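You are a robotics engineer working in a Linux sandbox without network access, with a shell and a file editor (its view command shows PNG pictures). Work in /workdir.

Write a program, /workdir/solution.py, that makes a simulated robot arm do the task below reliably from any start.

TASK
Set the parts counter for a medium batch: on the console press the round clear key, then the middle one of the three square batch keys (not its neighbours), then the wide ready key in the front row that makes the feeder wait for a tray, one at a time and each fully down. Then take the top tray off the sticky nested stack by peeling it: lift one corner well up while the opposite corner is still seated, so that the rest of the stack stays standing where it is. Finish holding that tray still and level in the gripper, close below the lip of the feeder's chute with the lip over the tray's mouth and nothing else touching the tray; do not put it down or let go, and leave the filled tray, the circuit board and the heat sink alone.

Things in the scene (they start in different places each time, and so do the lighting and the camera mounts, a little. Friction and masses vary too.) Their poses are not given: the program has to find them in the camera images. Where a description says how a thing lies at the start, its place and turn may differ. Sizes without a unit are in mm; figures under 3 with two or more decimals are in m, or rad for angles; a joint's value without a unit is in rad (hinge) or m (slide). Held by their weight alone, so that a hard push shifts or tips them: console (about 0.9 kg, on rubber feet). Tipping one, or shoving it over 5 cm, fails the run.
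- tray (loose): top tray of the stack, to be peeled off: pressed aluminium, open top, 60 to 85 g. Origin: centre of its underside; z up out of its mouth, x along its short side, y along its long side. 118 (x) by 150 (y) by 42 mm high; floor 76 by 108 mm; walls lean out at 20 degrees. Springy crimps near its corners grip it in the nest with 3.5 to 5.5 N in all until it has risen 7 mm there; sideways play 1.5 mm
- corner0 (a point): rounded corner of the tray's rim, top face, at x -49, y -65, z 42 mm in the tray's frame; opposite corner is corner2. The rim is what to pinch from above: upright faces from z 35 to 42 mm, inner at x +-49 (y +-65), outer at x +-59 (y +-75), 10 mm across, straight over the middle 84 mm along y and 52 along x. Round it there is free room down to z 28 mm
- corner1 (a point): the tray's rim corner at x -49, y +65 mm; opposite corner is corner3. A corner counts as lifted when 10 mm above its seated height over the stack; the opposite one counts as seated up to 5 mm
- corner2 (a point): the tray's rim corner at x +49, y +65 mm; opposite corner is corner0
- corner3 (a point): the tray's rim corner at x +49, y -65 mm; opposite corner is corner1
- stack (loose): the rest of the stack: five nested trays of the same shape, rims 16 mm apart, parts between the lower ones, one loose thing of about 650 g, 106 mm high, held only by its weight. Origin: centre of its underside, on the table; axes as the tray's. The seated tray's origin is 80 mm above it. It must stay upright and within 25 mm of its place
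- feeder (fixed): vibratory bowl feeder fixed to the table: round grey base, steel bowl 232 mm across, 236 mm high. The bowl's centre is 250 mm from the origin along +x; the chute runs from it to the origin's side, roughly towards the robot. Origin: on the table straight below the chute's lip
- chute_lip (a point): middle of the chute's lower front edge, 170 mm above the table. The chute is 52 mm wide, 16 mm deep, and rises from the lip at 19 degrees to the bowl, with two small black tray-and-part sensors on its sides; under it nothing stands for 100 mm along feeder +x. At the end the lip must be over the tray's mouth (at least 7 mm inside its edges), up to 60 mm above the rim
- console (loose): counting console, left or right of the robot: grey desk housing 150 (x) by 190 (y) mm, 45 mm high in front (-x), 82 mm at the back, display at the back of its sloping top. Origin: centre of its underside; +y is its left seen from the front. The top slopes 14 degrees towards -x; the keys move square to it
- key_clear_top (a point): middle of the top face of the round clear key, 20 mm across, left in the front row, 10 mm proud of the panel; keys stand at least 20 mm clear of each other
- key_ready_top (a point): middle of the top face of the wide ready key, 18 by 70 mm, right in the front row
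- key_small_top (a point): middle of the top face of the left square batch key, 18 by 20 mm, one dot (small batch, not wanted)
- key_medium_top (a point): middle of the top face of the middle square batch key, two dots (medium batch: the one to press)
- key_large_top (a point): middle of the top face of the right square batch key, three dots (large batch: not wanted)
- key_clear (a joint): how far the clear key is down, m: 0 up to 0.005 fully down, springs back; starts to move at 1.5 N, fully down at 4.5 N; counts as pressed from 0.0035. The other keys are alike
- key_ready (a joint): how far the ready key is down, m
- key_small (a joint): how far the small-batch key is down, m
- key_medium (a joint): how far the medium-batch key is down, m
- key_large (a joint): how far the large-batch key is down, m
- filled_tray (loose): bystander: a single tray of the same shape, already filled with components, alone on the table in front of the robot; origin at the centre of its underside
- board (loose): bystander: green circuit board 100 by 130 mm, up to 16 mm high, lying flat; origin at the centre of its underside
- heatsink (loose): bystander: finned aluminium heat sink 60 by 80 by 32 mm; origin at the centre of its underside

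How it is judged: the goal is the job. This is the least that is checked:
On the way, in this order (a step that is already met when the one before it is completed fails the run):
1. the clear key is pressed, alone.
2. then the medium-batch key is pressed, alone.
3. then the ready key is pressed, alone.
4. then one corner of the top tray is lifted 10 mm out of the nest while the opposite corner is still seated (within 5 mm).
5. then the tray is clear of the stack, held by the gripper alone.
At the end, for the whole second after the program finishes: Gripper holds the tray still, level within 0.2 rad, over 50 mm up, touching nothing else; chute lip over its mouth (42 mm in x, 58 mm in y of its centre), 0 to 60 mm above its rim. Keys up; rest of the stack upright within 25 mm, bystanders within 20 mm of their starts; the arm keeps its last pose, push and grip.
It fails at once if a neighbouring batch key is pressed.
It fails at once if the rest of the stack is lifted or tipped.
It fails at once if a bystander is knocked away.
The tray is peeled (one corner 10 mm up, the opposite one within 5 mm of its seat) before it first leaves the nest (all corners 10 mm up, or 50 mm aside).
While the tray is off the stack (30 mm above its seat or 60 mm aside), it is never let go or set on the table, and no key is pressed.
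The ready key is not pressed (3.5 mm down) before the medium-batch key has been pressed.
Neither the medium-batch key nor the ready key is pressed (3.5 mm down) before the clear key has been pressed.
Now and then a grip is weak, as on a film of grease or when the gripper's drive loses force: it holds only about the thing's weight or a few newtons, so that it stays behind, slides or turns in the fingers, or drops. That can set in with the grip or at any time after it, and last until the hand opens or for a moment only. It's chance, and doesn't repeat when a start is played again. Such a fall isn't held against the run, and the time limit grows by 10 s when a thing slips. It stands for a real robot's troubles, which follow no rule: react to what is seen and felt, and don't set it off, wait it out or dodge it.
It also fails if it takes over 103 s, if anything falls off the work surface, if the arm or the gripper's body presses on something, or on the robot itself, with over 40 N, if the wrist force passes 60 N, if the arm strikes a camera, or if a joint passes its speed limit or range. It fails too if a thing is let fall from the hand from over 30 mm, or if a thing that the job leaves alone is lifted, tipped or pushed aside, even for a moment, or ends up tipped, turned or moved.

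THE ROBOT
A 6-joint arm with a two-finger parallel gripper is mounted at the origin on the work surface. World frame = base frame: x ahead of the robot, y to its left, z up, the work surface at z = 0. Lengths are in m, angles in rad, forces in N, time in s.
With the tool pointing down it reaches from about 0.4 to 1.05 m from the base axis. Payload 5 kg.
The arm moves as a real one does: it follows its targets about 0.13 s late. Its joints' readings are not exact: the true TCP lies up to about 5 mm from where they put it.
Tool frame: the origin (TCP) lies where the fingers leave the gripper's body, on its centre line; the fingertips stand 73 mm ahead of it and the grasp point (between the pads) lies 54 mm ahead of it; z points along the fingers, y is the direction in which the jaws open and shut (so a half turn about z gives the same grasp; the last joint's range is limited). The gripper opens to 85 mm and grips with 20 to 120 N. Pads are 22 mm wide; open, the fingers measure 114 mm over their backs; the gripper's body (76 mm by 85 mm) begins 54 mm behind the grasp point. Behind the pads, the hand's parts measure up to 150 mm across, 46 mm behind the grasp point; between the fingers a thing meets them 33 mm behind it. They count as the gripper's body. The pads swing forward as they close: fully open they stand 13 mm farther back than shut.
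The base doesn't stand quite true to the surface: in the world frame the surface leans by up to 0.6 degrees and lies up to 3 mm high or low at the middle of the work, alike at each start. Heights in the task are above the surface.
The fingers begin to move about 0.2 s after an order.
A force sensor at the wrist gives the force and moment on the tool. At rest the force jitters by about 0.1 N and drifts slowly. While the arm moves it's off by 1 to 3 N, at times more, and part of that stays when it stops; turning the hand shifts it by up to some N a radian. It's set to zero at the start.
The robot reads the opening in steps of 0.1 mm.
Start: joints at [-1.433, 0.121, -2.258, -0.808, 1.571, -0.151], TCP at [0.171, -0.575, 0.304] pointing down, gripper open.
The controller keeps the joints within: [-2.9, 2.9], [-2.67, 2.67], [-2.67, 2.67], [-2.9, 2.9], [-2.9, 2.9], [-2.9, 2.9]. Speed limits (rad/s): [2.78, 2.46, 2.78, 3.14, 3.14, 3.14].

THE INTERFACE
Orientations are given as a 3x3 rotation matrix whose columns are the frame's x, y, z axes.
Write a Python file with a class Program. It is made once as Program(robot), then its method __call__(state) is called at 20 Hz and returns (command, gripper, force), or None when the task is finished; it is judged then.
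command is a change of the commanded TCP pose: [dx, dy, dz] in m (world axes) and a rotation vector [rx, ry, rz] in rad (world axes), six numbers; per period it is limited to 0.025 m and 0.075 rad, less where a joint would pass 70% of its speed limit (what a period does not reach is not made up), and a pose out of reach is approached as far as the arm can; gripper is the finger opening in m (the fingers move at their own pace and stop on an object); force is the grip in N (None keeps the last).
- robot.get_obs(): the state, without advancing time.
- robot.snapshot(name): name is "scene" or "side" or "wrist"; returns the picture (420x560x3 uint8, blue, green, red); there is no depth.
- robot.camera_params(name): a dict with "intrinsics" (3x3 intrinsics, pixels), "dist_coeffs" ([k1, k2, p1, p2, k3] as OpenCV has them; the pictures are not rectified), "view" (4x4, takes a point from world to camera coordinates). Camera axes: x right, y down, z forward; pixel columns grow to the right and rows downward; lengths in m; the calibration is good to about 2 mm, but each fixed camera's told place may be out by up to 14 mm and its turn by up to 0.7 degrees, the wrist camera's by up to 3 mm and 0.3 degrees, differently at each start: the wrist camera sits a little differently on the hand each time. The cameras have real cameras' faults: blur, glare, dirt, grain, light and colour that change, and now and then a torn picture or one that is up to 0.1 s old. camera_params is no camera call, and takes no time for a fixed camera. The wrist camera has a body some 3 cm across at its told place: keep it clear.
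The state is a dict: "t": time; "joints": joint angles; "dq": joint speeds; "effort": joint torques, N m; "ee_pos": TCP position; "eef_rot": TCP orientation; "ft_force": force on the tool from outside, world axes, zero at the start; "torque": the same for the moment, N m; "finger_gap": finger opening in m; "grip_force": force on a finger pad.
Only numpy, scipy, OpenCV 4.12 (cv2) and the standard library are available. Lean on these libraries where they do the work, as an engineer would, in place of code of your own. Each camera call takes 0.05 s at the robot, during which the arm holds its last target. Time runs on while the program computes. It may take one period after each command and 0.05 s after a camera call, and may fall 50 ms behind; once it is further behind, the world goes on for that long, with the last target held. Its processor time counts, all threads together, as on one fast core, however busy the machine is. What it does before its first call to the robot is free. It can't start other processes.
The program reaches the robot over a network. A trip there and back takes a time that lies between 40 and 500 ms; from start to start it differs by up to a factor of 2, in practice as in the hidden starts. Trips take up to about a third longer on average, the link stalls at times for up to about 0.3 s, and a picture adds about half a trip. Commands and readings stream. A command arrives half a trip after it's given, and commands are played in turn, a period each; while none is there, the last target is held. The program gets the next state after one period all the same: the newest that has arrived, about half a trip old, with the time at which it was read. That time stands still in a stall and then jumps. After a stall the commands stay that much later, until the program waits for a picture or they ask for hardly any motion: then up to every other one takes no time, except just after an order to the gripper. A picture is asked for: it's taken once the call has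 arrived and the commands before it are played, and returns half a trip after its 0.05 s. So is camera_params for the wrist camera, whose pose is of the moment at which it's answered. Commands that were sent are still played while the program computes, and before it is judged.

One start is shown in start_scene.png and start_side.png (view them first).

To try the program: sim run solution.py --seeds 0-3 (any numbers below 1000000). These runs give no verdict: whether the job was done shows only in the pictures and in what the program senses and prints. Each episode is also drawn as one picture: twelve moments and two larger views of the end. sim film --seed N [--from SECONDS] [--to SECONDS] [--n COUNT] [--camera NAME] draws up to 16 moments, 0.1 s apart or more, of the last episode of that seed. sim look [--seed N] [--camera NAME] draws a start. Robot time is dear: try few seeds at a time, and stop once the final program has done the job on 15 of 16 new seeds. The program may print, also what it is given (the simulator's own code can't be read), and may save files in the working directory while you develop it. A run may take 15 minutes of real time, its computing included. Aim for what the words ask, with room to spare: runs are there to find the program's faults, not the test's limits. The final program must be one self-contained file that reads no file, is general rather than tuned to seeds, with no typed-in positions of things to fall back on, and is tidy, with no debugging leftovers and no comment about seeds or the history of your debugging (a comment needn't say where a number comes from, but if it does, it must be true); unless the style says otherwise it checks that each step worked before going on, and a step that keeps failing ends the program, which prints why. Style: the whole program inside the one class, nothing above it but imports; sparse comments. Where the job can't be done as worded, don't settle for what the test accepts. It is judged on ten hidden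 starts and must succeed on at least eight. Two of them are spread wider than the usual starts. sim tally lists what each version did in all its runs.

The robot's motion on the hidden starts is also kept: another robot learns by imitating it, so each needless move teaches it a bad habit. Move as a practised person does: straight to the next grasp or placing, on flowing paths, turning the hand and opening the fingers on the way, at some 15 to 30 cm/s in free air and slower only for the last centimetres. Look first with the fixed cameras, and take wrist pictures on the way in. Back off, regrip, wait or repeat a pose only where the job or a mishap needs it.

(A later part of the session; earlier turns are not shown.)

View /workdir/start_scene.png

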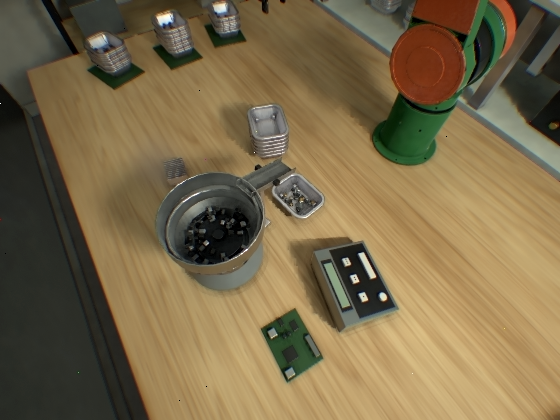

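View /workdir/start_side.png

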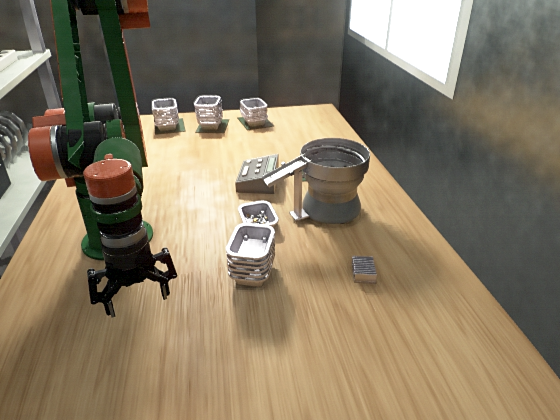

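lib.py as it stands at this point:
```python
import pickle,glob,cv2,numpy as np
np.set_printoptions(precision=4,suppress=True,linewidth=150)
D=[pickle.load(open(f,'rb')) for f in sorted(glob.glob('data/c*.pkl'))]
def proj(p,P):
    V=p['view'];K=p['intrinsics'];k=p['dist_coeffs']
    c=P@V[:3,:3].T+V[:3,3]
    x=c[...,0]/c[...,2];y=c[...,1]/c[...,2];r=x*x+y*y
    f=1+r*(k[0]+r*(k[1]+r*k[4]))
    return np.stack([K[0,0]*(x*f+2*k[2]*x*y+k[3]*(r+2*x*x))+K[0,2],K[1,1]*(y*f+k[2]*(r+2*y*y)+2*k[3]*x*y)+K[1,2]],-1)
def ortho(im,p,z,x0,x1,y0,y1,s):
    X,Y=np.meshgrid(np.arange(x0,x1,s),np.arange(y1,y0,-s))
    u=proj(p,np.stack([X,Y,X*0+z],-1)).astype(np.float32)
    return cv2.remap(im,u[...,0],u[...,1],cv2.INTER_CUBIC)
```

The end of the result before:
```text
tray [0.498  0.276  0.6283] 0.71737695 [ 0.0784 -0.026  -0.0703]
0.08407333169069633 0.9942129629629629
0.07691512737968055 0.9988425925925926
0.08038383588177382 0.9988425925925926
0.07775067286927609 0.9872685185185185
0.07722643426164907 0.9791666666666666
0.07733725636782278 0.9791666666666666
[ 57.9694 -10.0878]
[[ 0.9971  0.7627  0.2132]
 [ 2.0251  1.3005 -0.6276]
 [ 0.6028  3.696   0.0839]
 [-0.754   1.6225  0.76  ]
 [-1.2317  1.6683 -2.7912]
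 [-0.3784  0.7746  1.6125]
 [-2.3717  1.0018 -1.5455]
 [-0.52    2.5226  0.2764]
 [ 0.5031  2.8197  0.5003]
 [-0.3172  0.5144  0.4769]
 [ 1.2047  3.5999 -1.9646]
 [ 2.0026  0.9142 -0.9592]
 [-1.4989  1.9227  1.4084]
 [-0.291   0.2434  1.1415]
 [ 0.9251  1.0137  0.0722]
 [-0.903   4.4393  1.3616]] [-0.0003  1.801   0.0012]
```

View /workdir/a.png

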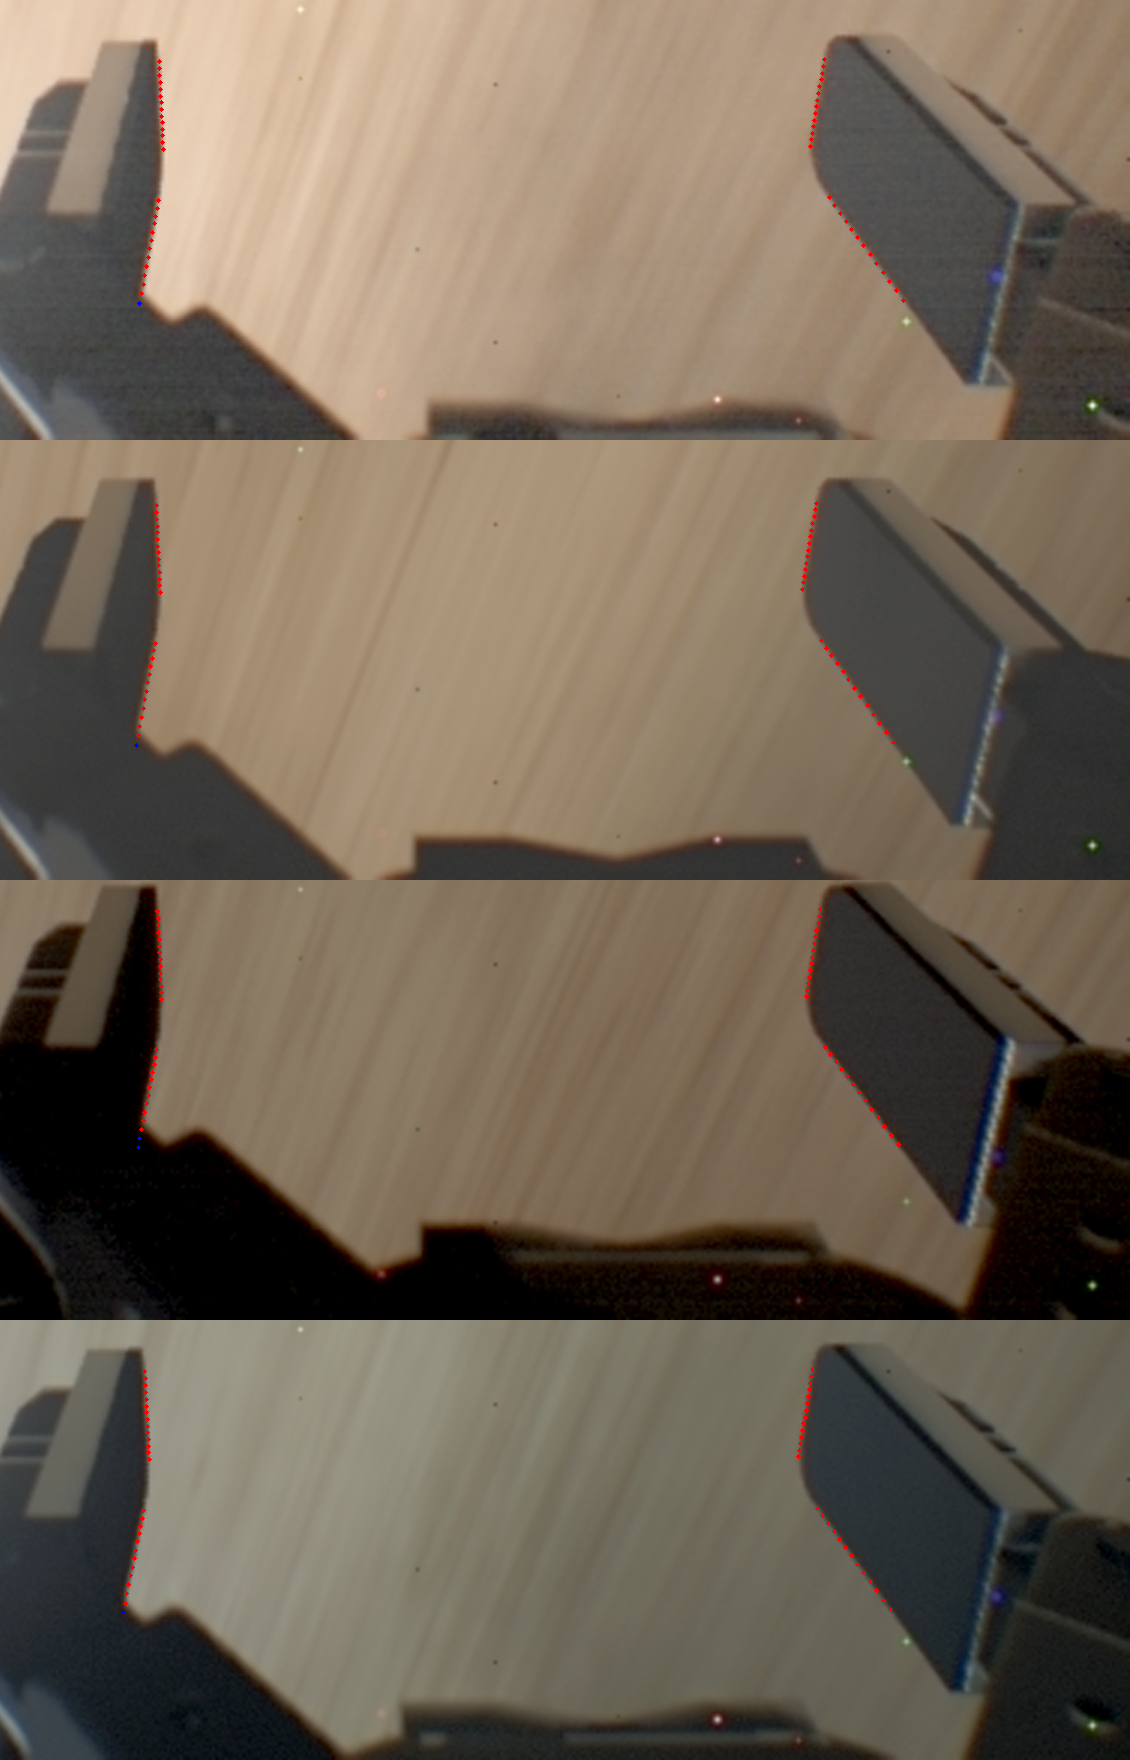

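```bash
cd /workdir; cat > solution.py <<'E'
import cv2
import numpy as np
from scipy.interpolate import BSpline
from scipy.ndimage import map_coordinates
from scipy.optimize import least_squares
from scipy.spatial import cKDTree
from scipy.spatial.transform import Rotation, Slerp


class Program:
    """Keys in a medium batch, peels the top tray off the stack and holds it under the chute.

    Poses are 4x4 matrices. The hand's pose is that of the shut fingertips, a tray's that of
    the middle of its rim's top. Outlines are rows of point, tangent, channel and polarity.
    """

    class Failure(Exception):
        pass

    PERIOD = 0.05
    TIP = 0.073
    UP = np.array([0.0, 0.0, 1.0])
    WORK_AREA = (0.28, 0.85, -0.6, 0.6)
    BOWL_AREA = (0.55, 1.25, -0.5, 0.5)
    STACK_RIM, TRAY_HEIGHT, LIP = 0.122, 0.042, 0.170
    KEYS = {"clear": (-0.0475, 0.058), "medium": (0.004, 0.0), "ready": (-0.0475, -0.025)}
    KEY_TRAVEL, KEY_FORCE = 0.005, 7.0
    OPENING, PINCH_DEPTH, GRIP = 0.036, 0.010, 80.0
    PEEL_LIFT, BELOW_LIP = 0.019, 0.027
    FAST, SLOW, ACCEL = 0.28, 0.04, 0.6
    # Spheres (x, y, z, radius) that cover the hand and its camera.
    HAND = np.array([[0, 0, -0.02, 0.026], [0, 0.022, -0.048, 0.025], [0, -0.022, -0.048, 0.025],
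                     [0, 0.044, -0.083, 0.027], [0, -0.044, -0.083, 0.027], [0, 0, -0.11, 0.046],
                     [0, 0, -0.17, 0.055], [0.078, -0.026, -0.143, 0.028]])

    def __init__(self, robot):
        self.robot = robot
        self.build_models()
        self.state = self.target = None
        self.opening, self.grip = 0.085, 40.0
        self.task = self.run()

    def __call__(self, state):
        self.state = state
        if self.target is None:
            self.target = self.hand()
        try:
            pose = next(self.task)
        except StopIteration:
            return None
        except self.Failure as why:
            print("Stopped:", why)
            return None
        shift = self.apply(pose, -self.TIP * self.UP) - self.apply(self.target, -self.TIP * self.UP)
        turn = Rotation.from_matrix(pose[:3, :3] @ self.target[:3, :3].T).as_rotvec()
        self.target = pose
        return np.r_[shift, turn], self.opening, self.grip

    # ---- the job

    def run(self):
        self.calibrate_wrist_camera()
        self.survey()
        yield from self.set_counter()
        yield from self.fetch_tray()
        print("Done: the tray is held under the chute.")

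    def set_counter(self):
        self.opening = 0.0
        attitude = self.choose_key_attitude()
        look = self.key_pose("clear", attitude) @ self.pose((0, 0, -0.07))
        yield from self.follow(self.route(look, lead_in=-0.03 * look[:3, 2]))
        console = yield from self.insist("the console is not seen from close by", self.sight_console)
        self.anchor("console", console)
        normal = (console @ self.panel)[:3, 2]
        rest = self.state["ft_force"] @ normal
        self.touch_offset = 0.0
        for name in self.KEYS:
            key = self.key_pose(name, attitude)
            goal = key @ self.pose((0, 0, self.KEY_TRAVEL + self.touch_offset))
            if name == "clear":
                path = self.spline(goal, [goal[:3, 3] + h * normal for h in (0.05, 0.035, 0.015)])
            else:
                ends = self.target[:3, 3], goal[:3, 3]
                path = self.spline(goal, [ends[0] + 0.015 * normal, ends[0] + 0.028 * normal,
                                          ends[1] + 0.028 * normal, ends[1] + 0.015 * normal])
            yield from self.follow(path, slow_end=0.01)
            yield from self.bottom_out(name, key, normal, rest)

    def bottom_out(self, name, key, normal, rest):
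        """Leans on the key, never far ahead of the readings, until it is felt to be fully down."""
        def depth(pose):
            return (key[:3, 3] - pose[:3, 3]) @ normal

        felt = 0
        for _ in range(120):
            force = self.state["ft_force"] @ normal - rest
            felt = felt + 1 if force > self.KEY_FORCE else 0
            if felt >= 2:
                self.touch_offset = depth(self.hand()) - self.KEY_TRAVEL
                return
            if depth(self.target) > self.KEY_TRAVEL + 0.007:
                break
            ahead = depth(self.target) - depth(self.hand())
            yield self.target @ self.pose((0, 0, 0.0002 if ahead < 0.001 and not felt else 0))
        raise self.Failure(f"the {name} key does not bottom out")

    def fetch_tray(self):
        tray = self.things["stack"]
        lead_out = -0.05 * self.target[:3, 2]
        side = self.choose_side(tray)
        look = tray @ side @ self.pose((-0.01, 0, -0.07))
        yield from self.follow(self.route(look, lead_out, 0.02 * self.UP), open_after=0.04)
        tray = yield from self.insist("the top tray is not seen from close by", lambda: self.sight_tray(tray))
        self.anchor("stack", tray)
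        yield from self.pinch(tray @ side)
        self.in_hand = np.linalg.inv(side)
        yield from self.peel(tray, side)
        yield from self.carry(tray, side)

    def pinch(self, grasp):
        path = self.spline(grasp, [grasp[:3, 3] - h * grasp[:3, 2] for h in (0.05, 0.035, 0.015)])
        yield from self.follow(path, slow_end=0.015)
        self.opening, self.grip = 0.0, self.GRIP
        for _ in range(50):
            yield self.target
            if self.state["finger_gap"] < 0.014 and self.state["grip_force"] > 0.7 * self.GRIP:
                break

    def peel(self, tray, side):
        """Hinges the tray about its far corner, so that the corner by the fingers comes up."""
        near = self.corners[np.argmin(np.linalg.norm(self.corners - self.apply(side, np.array([0.02, 0, 0])), axis=1))]
        axis = np.cross(near, self.UP) / np.linalg.norm(near)
        angle = self.PEEL_LIFT / (2 * np.linalg.norm(near))
        path = [tray @ self.pose(-near, axis * angle * u) @ self.pose(near) @ side for u in np.linspace(0, 1, 20)]
        yield from self.follow(np.array(path), speed=0.035)
        yield from self.steady()
        seen = self.sight_held_tray()

    def carry(self, tray, side):
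        goal = self.choose_hold(side)
        clear = self.pose(0.036 * self.UP) @ tray @ side
        lift = self.spline(clear, [])
        path = self.route(goal, 0.008 * self.UP, np.zeros(3), start=clear, load=self.in_hand)
        yield from self.follow(np.concatenate([lift, path[1:]]), slow_start=0.015, slow_end=0.01)
        yield from self.steady()
        seen = self.sight_held_tray()

    def insist(self, complaint, sight):
        for _ in range(4):
            yield from self.steady()
            pose = sight()
            if pose is not None:
                return pose
        raise self.Failure(complaint)

    # ---- choosing poses and paths

    def key_pose(self, name, attitude):
        top = self.things["console"] @ self.panel @ self.pose((*self.KEYS[name], 0.01))
        return top @ self.downward(attitude)

    def choose_key_attitude(self):
        """The hand's turn on the panel that needs least twisting and keeps off the feeder."""
        now, later = self.heading(self.target), self.heading(self.things["stack"] @ self.choose_side(self.things["stack"]))
        feeder = cKDTree(self.apply(self.things["feeder"], self.hulls["feeder"]))

        def cost(attitude):
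            poses = np.array([self.key_pose(name, attitude) for name in self.KEYS])
            yaw = self.heading(poses[0])
            return ((yaw - now) ** 2 + (yaw - later) ** 2 + 100 * self.twist_excess(poses[0])
                    + 200 * self.intrusion(poses, self.HAND, feeder, 0.03).max())

        return min(np.arange(-np.pi, 1.0, 0.1), key=cost)

    def choose_side(self, tray):
        """The pinch in the middle of one side of the rim, with the tray on the camera's side."""
        sides = [self.pose(turn=(0, 0, k * np.pi / 2)) @ self.pose((-reach, 0, -self.PINCH_DEPTH))
                 @ self.downward(-np.pi / 2) for k, reach in enumerate((0.054, 0.070, 0.054, 0.070))]
        wanted = self.heading(self.things["feeder"]) - np.pi / 2
        costs = [abs(self.wrap(self.heading(tray @ side) - wanted)) + 0.9 * (k % 2)
                 + 100 * self.twist_excess(tray @ side) for k, side in enumerate(sides)]
        return sides[int(np.argmin(costs))]

    def choose_hold(self, side):
        """The hand's pose that has the tray level under the lip and well clear of everything."""
        feeder = self.things["feeder"]
        tree, spheres = self.obstacles(), self.spheres(self.in_hand)
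        pinched = np.linalg.inv(self.in_hand)
        facing = self.pose(turn=(0, 0, -np.pi / 2 - self.heading(pinched)))
        now = self.wrap(self.heading(self.target) + np.pi / 2 - self.heading(feeder))
        options = [(x, y, yaw) for x in (-0.008, -0.02) for y in (-0.02, -0.01, 0, 0.01, 0.02)
                   for yaw in np.linspace(-0.4, 0.4, 9)]
        poses = np.array([feeder @ self.pose((x, y, self.LIP - self.BELOW_LIP), (0, 0, yaw)) @ facing @ pinched
                          for x, y, yaw in options])
        costs = [20 * np.hypot(x, y) + yaw ** 2 + 0.3 * (yaw - now) ** 2 for x, y, yaw in options]
        return poses[np.argmin(costs + 100 * self.intrusion(poses, spheres, tree, 0.02))]

    def twist_excess(self, pose):
        """How far the last joint would come beyond its comfortable range."""
        twist = np.arctan2(pose[1, 3], pose[0, 3]) - np.arcsin(0.09 / np.hypot(*pose[:2, 3])) - self.heading(pose)
        return max(0.0, abs(self.wrap(twist)) - 2.7)

    def obstacles(self):
        return cKDTree(np.vstack([self.apply(pose, self.hulls[name]) for name, pose in self.things.items()]))

    def spheres(self, load):
        if load is None:
            return self.HAND
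        points = self.apply(load, self.hulls["filled"])
        return np.vstack([self.HAND, np.c_[points, np.zeros(len(points))]])

    @staticmethod
    def intrusion(poses, spheres, tree, margin):
        centres = np.einsum("nij,kj->nki", poses[:, :3, :3], spheres[:, :3]) + poses[:, None, :3, 3]
        gaps = tree.query(centres, distance_upper_bound=0.1)[0] - spheres[:, 3]
        return np.maximum(0, margin - gaps.min(1))

    def route(self, goal, lead_out=np.zeros(3), lead_in=np.zeros(3), start=None, load=None):
        """The shortest of a family of smooth curves that keeps its distance from the things and the base."""
        start = self.target if start is None else start
        a, b = start[:3, 3] + lead_out, goal[:3, 3] + lead_in
        outward = (a + b) * (1, 1, 0) / np.linalg.norm((a + b)[:2])
        tree, spheres = self.obstacles(), self.spheres(load)
        margin, rises = (0.035, (0, 0.02, 0.05, 0.08, 0.12)) if load is None else (0.02, (-0.012, 0, 0.012, 0.03))

        def curve(bend, count):
            return self.spline(goal, [a, (2 * a + b) / 3 + bend, (a + 2 * b) / 3 + bend, b], start, count)

        def cost(bend):
            path = curve(bend, 30)
            steps = np.linalg.norm(np.diff(path[:, :3, 3], axis=0), axis=1)
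            crowding = self.intrusion(path, spheres, tree, margin) + np.maximum(0, 0.41 - np.hypot(*path[:, :2, 3].T))
            return steps @ (1 + 20000 * crowding[1:] ** 2)

        bends = [out * outward + up * self.UP for out in (-0.09, -0.05, -0.025, 0, 0.03, 0.06, 0.1) for up in rises]
        return curve(min(bends, key=cost), 150)

    def spline(self, goal, guides, start=None, count=80):
        start = self.target if start is None else start
        points = np.array([start[:3, 3], *guides, goal[:3, 3]])
        degree = min(3, len(points) - 1)
        knots = np.r_[[0] * degree, np.linspace(0, 1, len(points) - degree + 1), [1] * degree]
        u = np.linspace(0, 1, count)
        path = np.tile(np.eye(4), (count, 1, 1))
        path[:, :3, 3] = BSpline(knots, points, degree)(u)
        share = np.clip((u - 0.1) / 0.75, 0, 1)
        turns = Slerp([0, 1], Rotation.from_matrix([start[:3, :3], goal[:3, :3]]))
        path[:, :3, :3] = turns(np.clip(share ** 2 * (3 - 2 * share), 0, 1)).as_matrix()
        return path

    # ---- moving

    def follow(self, path, speed=FAST, slow_start=0.0, slow_end=0.0, open_after=None):
        """Plays a path within limits on speed, turning speed and acceleration."""
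        turns = Rotation.from_matrix(path[:, :3, :3])
        moves = np.diff(path[:, :3, 3], axis=0)
        steps = np.hypot(np.linalg.norm(moves, axis=1), 0.2 * (turns[1:] * turns[:-1].inv()).magnitude()) + 1e-7
        along = np.r_[0, np.cumsum(steps)]
        bend = np.linalg.norm(np.diff(moves / steps[:, None], axis=0), axis=1) / steps[1:]
        v = np.r_[0, np.minimum(speed, np.sqrt(self.ACCEL / (bend + 1e-6))), 0]
        careful = (along < slow_start) | (along > along[-1] - slow_end)
        v[careful] = np.minimum(v[careful], self.SLOW)
        v = np.sqrt((v ** 2 + 2 * self.ACCEL * np.abs(along[:, None] - along)).min(1))
        times = np.r_[0, np.cumsum(2 * steps / (v[1:] + v[:-1]))]
        ticks = np.linspace(0, times[-1], int(np.ceil(times[-1] / self.PERIOD)) + 1)[1:]
        for t, turn in zip(ticks, Slerp(times, turns)(ticks).as_matrix()):
            if open_after is not None and np.interp(t, times, along) > open_after:
                self.opening = self.OPENING
            pose = np.eye(4)
            pose[:3, :3], pose[:3, 3] = turn, [np.interp(t, times, path[:, i, 3]) for i in range(3)]
            yield pose

    def steady(self, periods=6):
        for _ in range(periods):
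            yield self.target

    def hand(self):
        pose = np.eye(4)
        pose[:3, :3], pose[:3, 3] = self.state["eef_rot"], self.state["ee_pos"]
        return pose @ self.pose(self.TIP * self.UP)

    # ---- seeing

    def view(self, name):
        """A picture as brightness and redness, with its camera's calibration."""
        picture = cv2.medianBlur(self.robot.snapshot(name), 3).astype(np.float32)
        picture = cv2.GaussianBlur(picture, (0, 0), 0.75) + 8
        channels = np.dstack([picture.mean(2) / 100, np.log(picture[..., 2] / picture[..., 0])])
        self.state = self.robot.get_obs()
        if name == "wrist":
            return dict(self.wrist, view=np.linalg.inv(self.hand() @ self.mount), image=channels, masked=True)
        return dict(self.robot.camera_params(name), image=channels, masked=False)

    def calibrate_wrist_camera(self):
        """Finds how the camera really sits on the hand from the open finger pads in its picture."""
        self.wrist = self.robot.camera_params("wrist")
        self.state = self.robot.get_obs()
        self.mount = np.linalg.inv(self.wrist["view"] @ self.hand())
        for _ in range(3):
            view = dict(self.view("wrist"), masked=False)
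            pads, support = self.fit(view, self.pads, self.hand(), [0.004] * 3 + [1e-5] * 3, (14, 10, 6, 3))
            error = (np.linalg.inv(self.hand()) @ pads)[:3, 3]
            if support > 0.8 and np.linalg.norm(error) < 0.009:
                self.mount = self.pose(-error) @ self.mount
                return
        raise self.Failure("the finger pads are not seen by the wrist camera")

    def survey(self):
        """Places the feeder, the console, the stack and the filled tray with the fixed cameras."""
        side = self.view("side")
        for _ in range(3):
            scene = self.view("scene")
            feeder, feeder_score = self.find_feeder(scene)
            console, console_score = self.search(scene, self.console, 0.0, self.WORK_AREA, np.radians(np.arange(-90, 91, 5)))[0]
            stack, filled, stack_score = self.find_trays(scene, side, feeder, console)
            if feeder_score > 0.3 and console_score > 0.38 and stack_score > 0.4:
                break
        else:
            raise self.Failure("the feeder, the console and the stack are not all seen")
        flat = [0.01, 0.01, 1e-5, 1e-5, 1e-5, 0.1]
        console = self.fit(scene, self.console, console, flat, (3, 2, 2))[0]
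        stack = self.fit(scene, self.rim, stack, flat, (3, 2, 2))[0]
        self.surveyed = dict(feeder=feeder, console=console, stack=stack, filled=filled)
        self.things, self.anchors = dict(self.surveyed), {}

    def find_feeder(self, scene):
        bowl, _ = self.search(scene, self.bowl, 0.0, self.BOWL_AREA, [0.0])[0]
        chute = self.moved(self.pose((-0.25, 0, 0)), self.chute)
        bowl, score = self.search(scene, chute, 0.0, self.around(bowl, 0.005), np.radians(np.arange(-80, 80, 1.0)))[0]
        slack = [0.01, 0.01, 0.01, 1e-5, 1e-5, 0.05]
        feeder = self.fit(scene, np.vstack([self.moved(self.pose((0.25, 0, 0)), self.bowl), self.chute]),
                          bowl @ self.pose((-0.25, 0, 0)), slack, (4, 3, 2, 2))[0]
        return self.at_height(scene, feeder, self.LIP) @ self.pose(-self.LIP * self.UP), score

    def at_height(self, view, pose, height):
        """Slides the point that lies `height` above the pose along its line of sight to that height."""
        eye, point = np.linalg.inv(view["view"])[:3, 3], self.apply(pose, height * self.UP)
        result = pose.copy()
        result[:3, 3] = eye + (point - eye) * (height - eye[2]) / (point[2] - eye[2])
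        return result

    def find_trays(self, scene, side, feeder, console):
        """Tells the stack from the filled tray by the rim height on which both cameras agree."""
        keep_out = [(self.apply(feeder, np.array([0.25, 0, 0])), 0.16), (console[:3, 3], 0.12)]
        found = self.search(scene, self.rims, self.STACK_RIM, self.WORK_AREA, np.radians(np.arange(-90, 90, 6)),
                            count=2, keep_out=keep_out)
        rated = []
        for high, _ in found:
            low = self.at_height(scene, high @ self.pose((0, 0, -self.TRAY_HEIGHT)), self.TRAY_HEIGHT)
            eye = np.linalg.inv(scene["view"])[:3, 3]
            low[:3, 3] = eye + (high[:3, 3] - eye) * (self.TRAY_HEIGHT - eye[2]) / (self.STACK_RIM - eye[2])
            fits = []
            for pose in (high, low):
                yaws = self.heading(pose) + np.radians([-6, -3, 0, 3, 6])
                pose, score = self.search(scene, self.rims, pose[2, 3], self.around(pose, 0.016), yaws)[0]
                fits.append((pose, score, score + self.search(side, self.rims, pose[2, 3], self.around(pose, 0.036), yaws)[0][1]))
            rated.append(fits)
        (stack, _), (_, filled) = max(rated, rated[::-1], key=lambda pair: pair[0][0][2] + pair[1][1][2])
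        return stack[0], filled[0], stack[1]

    def anchor(self, name, pose):
        """Takes a close-up measurement, and corrects the other things for the scene camera's error."""
        self.anchors[name] = pose
        places = np.array([self.surveyed[n][:3, 3] for n in self.anchors])
        errors = np.array([p[:3, 3] for p in self.anchors.values()]) - places
        for other, seen in self.surveyed.items():
            weights = 1 / (np.linalg.norm(places - seen[:3, 3], axis=1) + 1e-6)
            self.things[other] = self.anchors.get(other, self.pose(weights @ errors / weights.sum()) @ seen)

    def sight_console(self):
        view, guess = self.view("wrist"), self.things["console"]
        yaws = self.heading(guess) + np.radians(np.arange(-9, 10, 3))
        pose, _ = self.search(view, self.console, 0.0, self.around(guess, 0.04), yaws, step=0.003)[0]
        # A key's side that faces the camera blurs the edge of its top.
        eye = self.apply(np.linalg.inv(view["view"] @ pose), np.zeros(3))
        facing = (np.cross(self.console[:, 3:6], self.panel[:3, 2]) * (eye - self.console[:, :3])).sum(1) > 0.006
        outline = self.console[~(facing & self.is_key)]
        pose, support = self.fit(view, outline, pose, [0.01, 0.01, 0.005, 0.003, 0.003, 0.1], (9, 6, 4, 3, 2))
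        return pose if support > 0.65 else None

    def sight_tray(self, guess):
        view = self.view("wrist")
        yaws = self.heading(guess) + np.radians(np.arange(-15, 16, 3))
        pose, _ = self.search(view, self.rims, guess[2, 3], self.around(guess, 0.04), yaws, step=0.003)[0]
        pose, support = self.fit(view, self.rim, pose, [0.01, 0.01, 0.005, 0.002, 0.002, 0.1], (10, 7, 4, 3, 3))
        return pose if support > 0.65 else None

    def sight_held_tray(self):
        view = self.view("wrist")
        pose, support = self.fit(view, self.rim, self.hand() @ self.in_hand, [0.005] * 3 + [0.1] * 3, (16, 10, 6, 4, 3))
        return pose if support > 0.5 else None

    def search(self, view, outline, height, area, yaws, step=0.004, count=1, keep_out=()):
        """Best upright poses of an outline, by matching edge directions in top views at its heights."""
        pad = int(np.hypot(outline[:, 0], outline[:, 1]).max() / step) + 2
        xs, ys = np.arange(area[0], area[1], step), np.arange(area[2], area[3], step)
        x, y = np.meshgrid(xs[0] + step * np.arange(-pad, len(xs) + pad), ys[0] + step * np.arange(-pad, len(ys) + pad))
        image = np.dstack([np.log(view["image"][..., 0]), view["image"][..., 1]])
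        levels, fields = np.round(outline[:, 2] / (2 * step)).astype(int), {}
        for level in set(levels):
            z = np.full_like(x, height + outline[levels == level, 2].mean())
            pixels = self.project(view, np.dstack([x, y, z])).astype(np.float32)
            top = cv2.remap(image, pixels, None, cv2.INTER_LINEAR, borderMode=cv2.BORDER_REPLICATE)
            gx, gy = cv2.Sobel(top, -1, 1, 0, scale=0.125), cv2.Sobel(top, -1, 0, 1, scale=0.125)
            xx, yy, xy = (gx * gx).sum(2), (gy * gy).sum(2), (gx * gy).sum(2)
            gain = self.visible(view, pixels) / (xx + yy + 0.06 ** 2)
            fields[level] = (yy - xx) * gain, -2 * xy * gain
        scores = np.zeros((len(yaws), len(ys), len(xs)), np.float32)
        for score, yaw in zip(scores, yaws):
            turned = self.moved(self.pose(turn=(0, 0, yaw)), outline)
            cells = np.round(turned[:, :2] / step).astype(int) + pad
            for (j, i), level, angle in zip(cells, levels, 2 * np.arctan2(turned[:, 4], turned[:, 3])):
                for field, weight in zip(fields[level], (np.cos(angle), np.sin(angle))):
                    cv2.scaleAdd(field[i:i + len(ys), j:j + len(xs)], weight / len(outline), score, score)
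        found, keep_out = [], list(keep_out)
        for _ in range(count):
            for centre, radius in keep_out:
                scores[:, np.hypot(xs - centre[0], ys[:, None] - centre[1]) < radius] = -1
            k, i, j = np.unravel_index(scores.argmax(), scores.shape)
            found.append((self.pose((xs[j], ys[i], height), (0, 0, yaws[k])), scores[k, i, j]))
            keep_out = [((xs[j], ys[i]), 0.09)]
        return found

    def fit(self, view, outline, guess, slack, reaches):
        """Pulls an outline on to the picture's edges; gives its pose and the share of it that has an edge."""
        change = np.zeros(6)

        def pixels(change, points):
            return self.project(view, self.apply(guess @ self.pose(change[:3], change[3:]), points))

        for reach in reaches:
            at = pixels(change, outline[:, :3])
            tangent = pixels(change, outline[:, :3] + 0.001 * outline[:, 3:6]) - at
            tangent /= np.linalg.norm(tangent, axis=1)[:, None]
            normal = tangent[:, ::-1] * (-1, 1)
            offset, found = self.nearest_edges(view["image"], outline, at, tangent, normal, reach)
            shown = self.visible(view, at)
            use = found & shown
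            edge = at + offset[:, None] * normal

            def misses(change):
                return ((pixels(change, outline[use, :3]) - edge[use]) * normal[use]).sum(1)

            scale = reach / 5
            change = least_squares(lambda c: np.r_[scale * np.arcsinh(misses(c) / scale), c / slack], change,
                                   x_scale=slack, max_nfev=8).x
        support = (np.abs(misses(change)) < 1.3).sum() / max(shown.sum(), 0.4 * len(outline))
        return guess @ self.pose(change[:3], change[3:]), support

    @staticmethod
    def nearest_edges(image, outline, at, tangent, normal, reach):
        across = np.arange(-reach - 1, reach + 1.1, 0.5)
        spots = (at[:, None, None] + across[:, None, None] * normal[:, None, None]
                 + np.array([-1.5, 0, 1.5])[:, None] * tangent[:, None, None])
        channel = np.broadcast_to(outline[:, 6, None, None], spots.shape[:3])
        profile = map_coordinates(image, [spots[..., 1], spots[..., 0], channel], order=1, mode="nearest").mean(2)
        slope, polarity = profile[:, 2:] - profile[:, :-2], outline[:, 7:8]
        slope = np.where(polarity == 0, np.abs(slope), slope * polarity)
        peak = slope[:, 1:-1].argmax(1) + 1
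        before, top, after = (slope[np.arange(len(at)), peak + k] for k in (-1, 0, 1))
        found = (top > before) & (top >= after) & (top > 0.015)
        offset = across[peak + 1] + 0.25 * (before - after) / np.minimum(before - 2 * top + after, -1e-9)
        return np.where(found, offset, 0), found

    @staticmethod
    def visible(view, pixels):
        u, v = pixels[..., 0], pixels[..., 1]
        rows, columns = view["image"].shape[:2]
        inside = (u > 2) & (u < columns - 3) & (v > 2) & (v < rows - 3)
        if view["masked"]:  # the fingers fill the bottom of the wrist picture
            inside &= v < np.interp(u, [85, 185, 245, 250, 410, 450, 560], [420, 312, 312, 254, 254, 305, 320])
        return inside

    @classmethod
    def project(cls, view, points):
        k1, k2, p1, p2, k3 = view["dist_coeffs"]
        local = cls.apply(view["view"], points)
        x, y = (np.clip(local[..., i] / np.maximum(local[..., 2], 0.01), -1.1, 1.1) for i in (0, 1))
        r = x * x + y * y
        radial = 1 + np.minimum(r, 1.3) * (k1 + np.minimum(r, 1.3) * (k2 + r * k3))
        bent = np.stack([x * radial + 2 * p1 * x * y + p2 * (r + 2 * x * x),
                         y * radial + p1 * (r + 2 * y * y) + 2 * p2 * x * y], -1)
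        return bent * np.diag(view["intrinsics"])[:2] + view["intrinsics"][:2, 2]

    # ---- shapes

    def build_models(self):
        line, loop = self.line, self.loop
        bright_inside, dark_inside, grey_inside, either = (0, -1), (0, 1), (1, 1), (0, 0)
        self.panel = self.pose((0, 0, 0.0635), (0, -np.arctan(37 / 150), 0))
        keys = [loop((*self.KEYS["clear"], 0.01), 0.01, 0.01, 0.01, 0.005, bright_inside),
                loop((*self.KEYS["ready"], 0.01), 0.009, 0.035, 0, 0.007, bright_inside)]
        keys += [loop((0.004, y, 0.01), 0.009, 0.01, 0, 0.007, bright_inside) for y in (-0.046, 0, 0.046)]
        display = loop((0.0533, 0, 0.003), 0.011, 0.055, 0, 0.008, bright_inside)
        plate = loop((-0.0201, 0, 0.0005), 0.0526, 0.088, 0, 0.012, dark_inside)
        self.console = self.moved(self.panel, np.vstack([*keys, display, plate]))
        self.is_key = np.arange(len(self.console)) < sum(map(len, keys))

        self.rim = loop((0, 0, -0.001), 0.0585, 0.0745, 0.033, 0.005, grey_inside)
        self.rims = np.vstack([self.rim[::2], loop((0, 0, 0), 0.049, 0.065, 0.023, 0.016, either)])
        self.corners = np.array([(x, y, 0) for x in (-0.049, 0.049) for y in (-0.065, 0.065)])

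        self.bowl = loop((0, 0, 0.236), 0.116, 0.116, 0.116, 0.012, either)
        lip = self.pose((0, 0, self.LIP), (0, -np.radians(19), 0))
        edges = [line((0, y, z), (0.125, y, z), 0.008, either) for y, z in ((0.026, 0.016), (-0.026, 0.016), (0.026, 0))]
        self.chute = self.moved(lip, np.vstack([*edges, line((0, -0.026, 0), (0, 0.026, 0), 0.004, either)]))

        # Tip and far edge of each open pad.
        self.pads = np.vstack([edge for s in (-1, 1) for edge in (
            line((-0.0075, s * 0.0427, -0.014), (0.0065, s * 0.0427, -0.014), 0.001, (0, -s)),
            line((-0.011, s * 0.0427, -0.020), (-0.011, s * 0.0427, -0.038), 0.0015, (0, s)))])

        def box(low, high, step=0.012):
            axes = [np.linspace(a, b, int(np.ceil((b - a) / step)) + 1) for a, b in zip(low, high)]
            return np.stack(np.meshgrid(*axes), -1).reshape(-1, 3)

        def ring(z, inset=0.0, step=0.012):
            return loop((0, 0, z), 0.059 - inset, 0.075 - inset, 0.033 - inset, step, either)[:, :3]

        self.hulls = dict(
            feeder=np.vstack([self.apply(lip, box((0, -0.026, 0), (0.14, 0.026, 0.016))),
                              self.apply(lip, box((0.06, -0.04, 0), (0.085, 0.04, 0.02))),
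                              box((0.1, -0.01, 0), (0.12, 0.01, 0.2)),
                              *[self.bowl[:, :3] + (0.25, 0, -z) for z in np.arange(0, 0.24, 0.03)]]),
            console=self.apply(self.panel, box((-0.077, -0.095, 0.005), (0.077, 0.095, 0.005))),
            stack=np.vstack([ring(z) for z in (-0.016, -0.032, -0.048, -0.064)]),
            filled=np.vstack([ring(0, 0, 0.018), ring(-self.TRAY_HEIGHT, 0.021, 0.018)]))

    @staticmethod
    def line(start, end, step, kind):
        span = np.subtract(end, start)
        length = np.linalg.norm(span)
        count = max(1, round(length / step))
        points = start + span * (np.arange(count)[:, None] + 0.5) / count
        return np.c_[points, np.tile([*span / length, *kind], (count, 1))]

    @classmethod
    def loop(cls, centre, half_x, half_y, radius, step, kind):
        """An anticlockwise rounded rectangle."""
        parts, count = [], round(radius * np.pi / 2 / step)
        angles = (np.arange(count) + 0.5) / max(count, 1) * np.pi / 2
        cos, sin = np.cos(angles), np.sin(angles)
        for k, (a, b) in enumerate([(half_x, half_y), (half_y, half_x)] * 2):
            quarter = np.c_[a - radius + radius * cos, b - radius + radius * sin, 0 * cos,
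                            -sin, cos, 0 * cos, np.tile(kind, (count, 1))]
            if b > radius:
                quarter = np.vstack([cls.line((a, radius - b, 0), (a, b - radius, 0), step, kind), quarter])
            parts.append(cls.moved(cls.pose(centre, (0, 0, k * np.pi / 2)), quarter))
        return np.vstack(parts)

    # ---- geometry

    @staticmethod
    def pose(shift=(0, 0, 0), turn=(0, 0, 0)):
        pose = np.eye(4)
        pose[:3, :3], pose[:3, 3] = cv2.Rodrigues(np.array(turn, float))[0], shift
        return pose

    @classmethod
    def downward(cls, yaw):
        return cls.pose(turn=(0, 0, yaw)) @ np.diag([1.0, -1, -1, 1])

    @staticmethod
    def apply(pose, points):
        return points @ pose[:3, :3].T + pose[:3, 3]

    @classmethod
    def moved(cls, pose, outline):
        return np.c_[cls.apply(pose, outline[:, :3]), outline[:, 3:6] @ pose[:3, :3].T, outline[:, 6:]]

    @staticmethod
    def heading(pose):
        return np.arctan2(pose[1, 0], pose[0, 0])

    @staticmethod
    def wrap(angle):
        return (angle + np.pi) % (2 * np.pi) - np.pi

    @staticmethod
    def around(pose, reach):
        x, y = pose[:2, 3]
        return x - reach, x + reach, y - reach, y + reach
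E
cat > off.py <<'E'
from lib import *
import time,sys
from solution import Program
class Fake:
    def __init__(s,d): s.d=d
    def snapshot(s,n): return s.d[n][0]
    def camera_params(s,n): return s.d[n+'_p']
    def get_obs(s): return s.d['st']
ims=[]
for i,d in enumerate(D):
    P=Program(Fake(d));P.state=d['st'];t=time.process_time()
    sup=[];f=P.fit
    def fit(*a):
        r=f(*a);sup.append(round(float(r[1]),2));return r
    P.fit=fit
    P.calibrate_wrist_camera();P.survey()
    print(i,P.mount[:3,3]*1e3,{k:np.r_[v[:2,3],P.heading(v)].round(3).tolist() for k,v in P.things.items()},sup,round(time.process_time()-t,2))
    im=cv2.resize(d['scene'][0],None,fx=2,fy=2,interpolation=cv2.INTER_CUBIC)
    for n,m,c in [('feeder',P.chute,(0,0,255)),('console',P.console,(255,0,0)),('stack',P.rim[::2],(0,255,0)),('filled',P.rim[::2],(255,0,255))]:
        for u in proj(d['scene_p'],P.apply(P.things[n],m[:,:3])): cv2.circle(im,tuple(np.round(u*2+.5).astype(int)),1,c,-1)
    ims.append(im[160:720,300:860])
cv2.imwrite('a.png',cv2.resize(np.vstack([np.hstack(ims[i:i+4]) for i in (0,4,8,12)]),None,fx=.85,fy=.85,interpolation=cv2.INTER_AREA))
E
python3 off.py
```

View /workdir/a.png

```text
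0 [  78.5547  -25.2577 -142.1574] {'feeder': [0.638, -0.075, -0.211], 'console': [0.493, 0.324, 0.181], 'stack': [0.515, -0.312, -0.585], 'filled': [0.475, 0.049, -0.314]} [1.0, 0.69, 0.97, 0.97] 0.46
1 [  79.5253  -24.7157 -143.0109] {'feeder': [0.582, 0.053, 0.028], 'console': [0.486, 0.316, -0.351], 'stack': [0.589, -0.218, -0.311], 'filled': [0.415, 0.028, 0.052]} [1.0, 0.7, 0.95, 0.81] 0.46
2 [  78.122   -22.3209 -142.3027] {'feeder': [0.518, 0.06, 0.173], 'console': [0.513, 0.262, -0.068], 'stack': [0.565, -0.259, 0.378], 'filled': [0.437, -0.075, 0.157]} [1.0, 0.71, 0.9, 0.94] 0.44
3 [  76.8048  -24.3944 -141.6271] {'feeder': [0.665, 0.063, 0.025], 'console': [0.519, 0.27, -0.266], 'stack': [0.525, -0.214, 0.129], 'filled': [0.498, -0.006, -0.471]} [1.0, 0.84, 1.0, 0.93] 0.44
4 [  76.3196  -24.3522 -145.188 ] {'feeder': [0.524, 0.069, 0.004], 'console': [0.514, 0.298, -0.255], 'stack': [0.521, -0.36, 0.167], 'filled': [0.504, -0.06, 0.105]} [1.0, 0.83, 0.97, 0.89] 0.44
5 [  77.163   -25.2522 -140.7663] {'feeder': [0.667, 0.014, -0.103], 'console': [0.543, -0.284, -0.126], 'stack': [0.504, 0.28, 0.669], 'filled': [0.412, 0.12, 0.367]} [1.0, 0.74, 0.96, 0.91] 0.44
6 [  75.1701  -25.0213 -143.9317] {'feeder': [0.681, 0.006, 0.006], 'console': [0.481, -0.311, -0.36], 'stack': [0.459, 0.251, -0.45], 'filled': [0.481, -0.036, -0.157]} [0.98, 0.73, 0.97, 0.94] 0.45
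7 [  77.0057  -23.4943 -142.1117] {'feeder': [0.655, 0.102, -0.159], 'console': [0.511, 0.299, 0.252], 'stack': [0.525, -0.326, -0.37], 'filled': [0.488, 0.051, -0.105]} [1.0, 0.8, 1.0, 0.93] 0.44
8 [  78.0103  -23.2015 -141.8981] {'feeder': [0.623, 0.11, 0.115], 'console': [0.536, -0.306, -0.106], 'stack': [0.481, 0.341, 0.066], 'filled': [0.536, -0.087, 0.105]} [1.0, 0.71, 0.87, 0.98] 0.45
9 [  77.2091  -25.5109 -141.9248] {'feeder': [0.649, 0.01, 0.049], 'console': [0.511, -0.252, 0.343], 'stack': [0.535, 0.221, -0.871], 'filled': [0.469, -0.049, -0.314]} [1.0, 0.65, 0.84, 0.99] 0.45
10 [  78.7807  -22.4153 -144.3399] {'feeder': [0.56, -0.031, -0.187], 'console': [0.499, 0.338, 0.271], 'stack': [0.447, -0.384, -0.533], 'filled': [0.496, 0.05, -0.105]} [1.0, 0.67, 1.0, 1.0] 0.45
11 [  79.5344  -25.1017 -143.3469] {'feeder': [0.513, 0.081, -0.01], 'console': [0.479, -0.271, -0.285], 'stack': [0.562, 0.224, 0.133], 'filled': [0.497, -0.205, 1.204]} [1.0, 0.72, 0.89, 1.0] 0.46
12 [  76.0529  -24.0959 -140.9786] {'feeder': [0.49, 0.153, -0.081], 'console': [0.531, 0.319, -0.31], 'stack': [0.424, -0.39, 0.012], 'filled': [0.447, -0.037, 0.0]} [1.0, 0.74, 0.93, 0.91] 0.46
13 [  77.2646  -25.7783 -141.2412] {'feeder': [0.583, -0.059, -0.105], 'console': [0.521, 0.33, -0.401], 'stack': [0.481, -0.365, 0.308], 'filled': [0.427, 0.016, -0.157]} [1.0, 0.58, 0.97, 0.96] 0.44
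14 [  78.4858  -25.0091 -142.3155] {'feeder': [0.683, -0.047, -0.05], 'console': [0.515, -0.272, 0.187], 'stack': [0.557, 0.227, -0.404], 'filled': [0.503, -0.037, -0.105]} [1.0, 0.67, 0.87, 1.0] 0.43
15 [  76.6458  -21.5795 -141.0176] {'feeder': [0.587, -0.058, -0.262], 'console': [0.504, -0.306, -0.124], 'stack': [0.436, 0.292, 0.154], 'filled': [0.49, -0.089, -0.314]} [1.0, 0.59, 0.9, 0.87] 0.44
```

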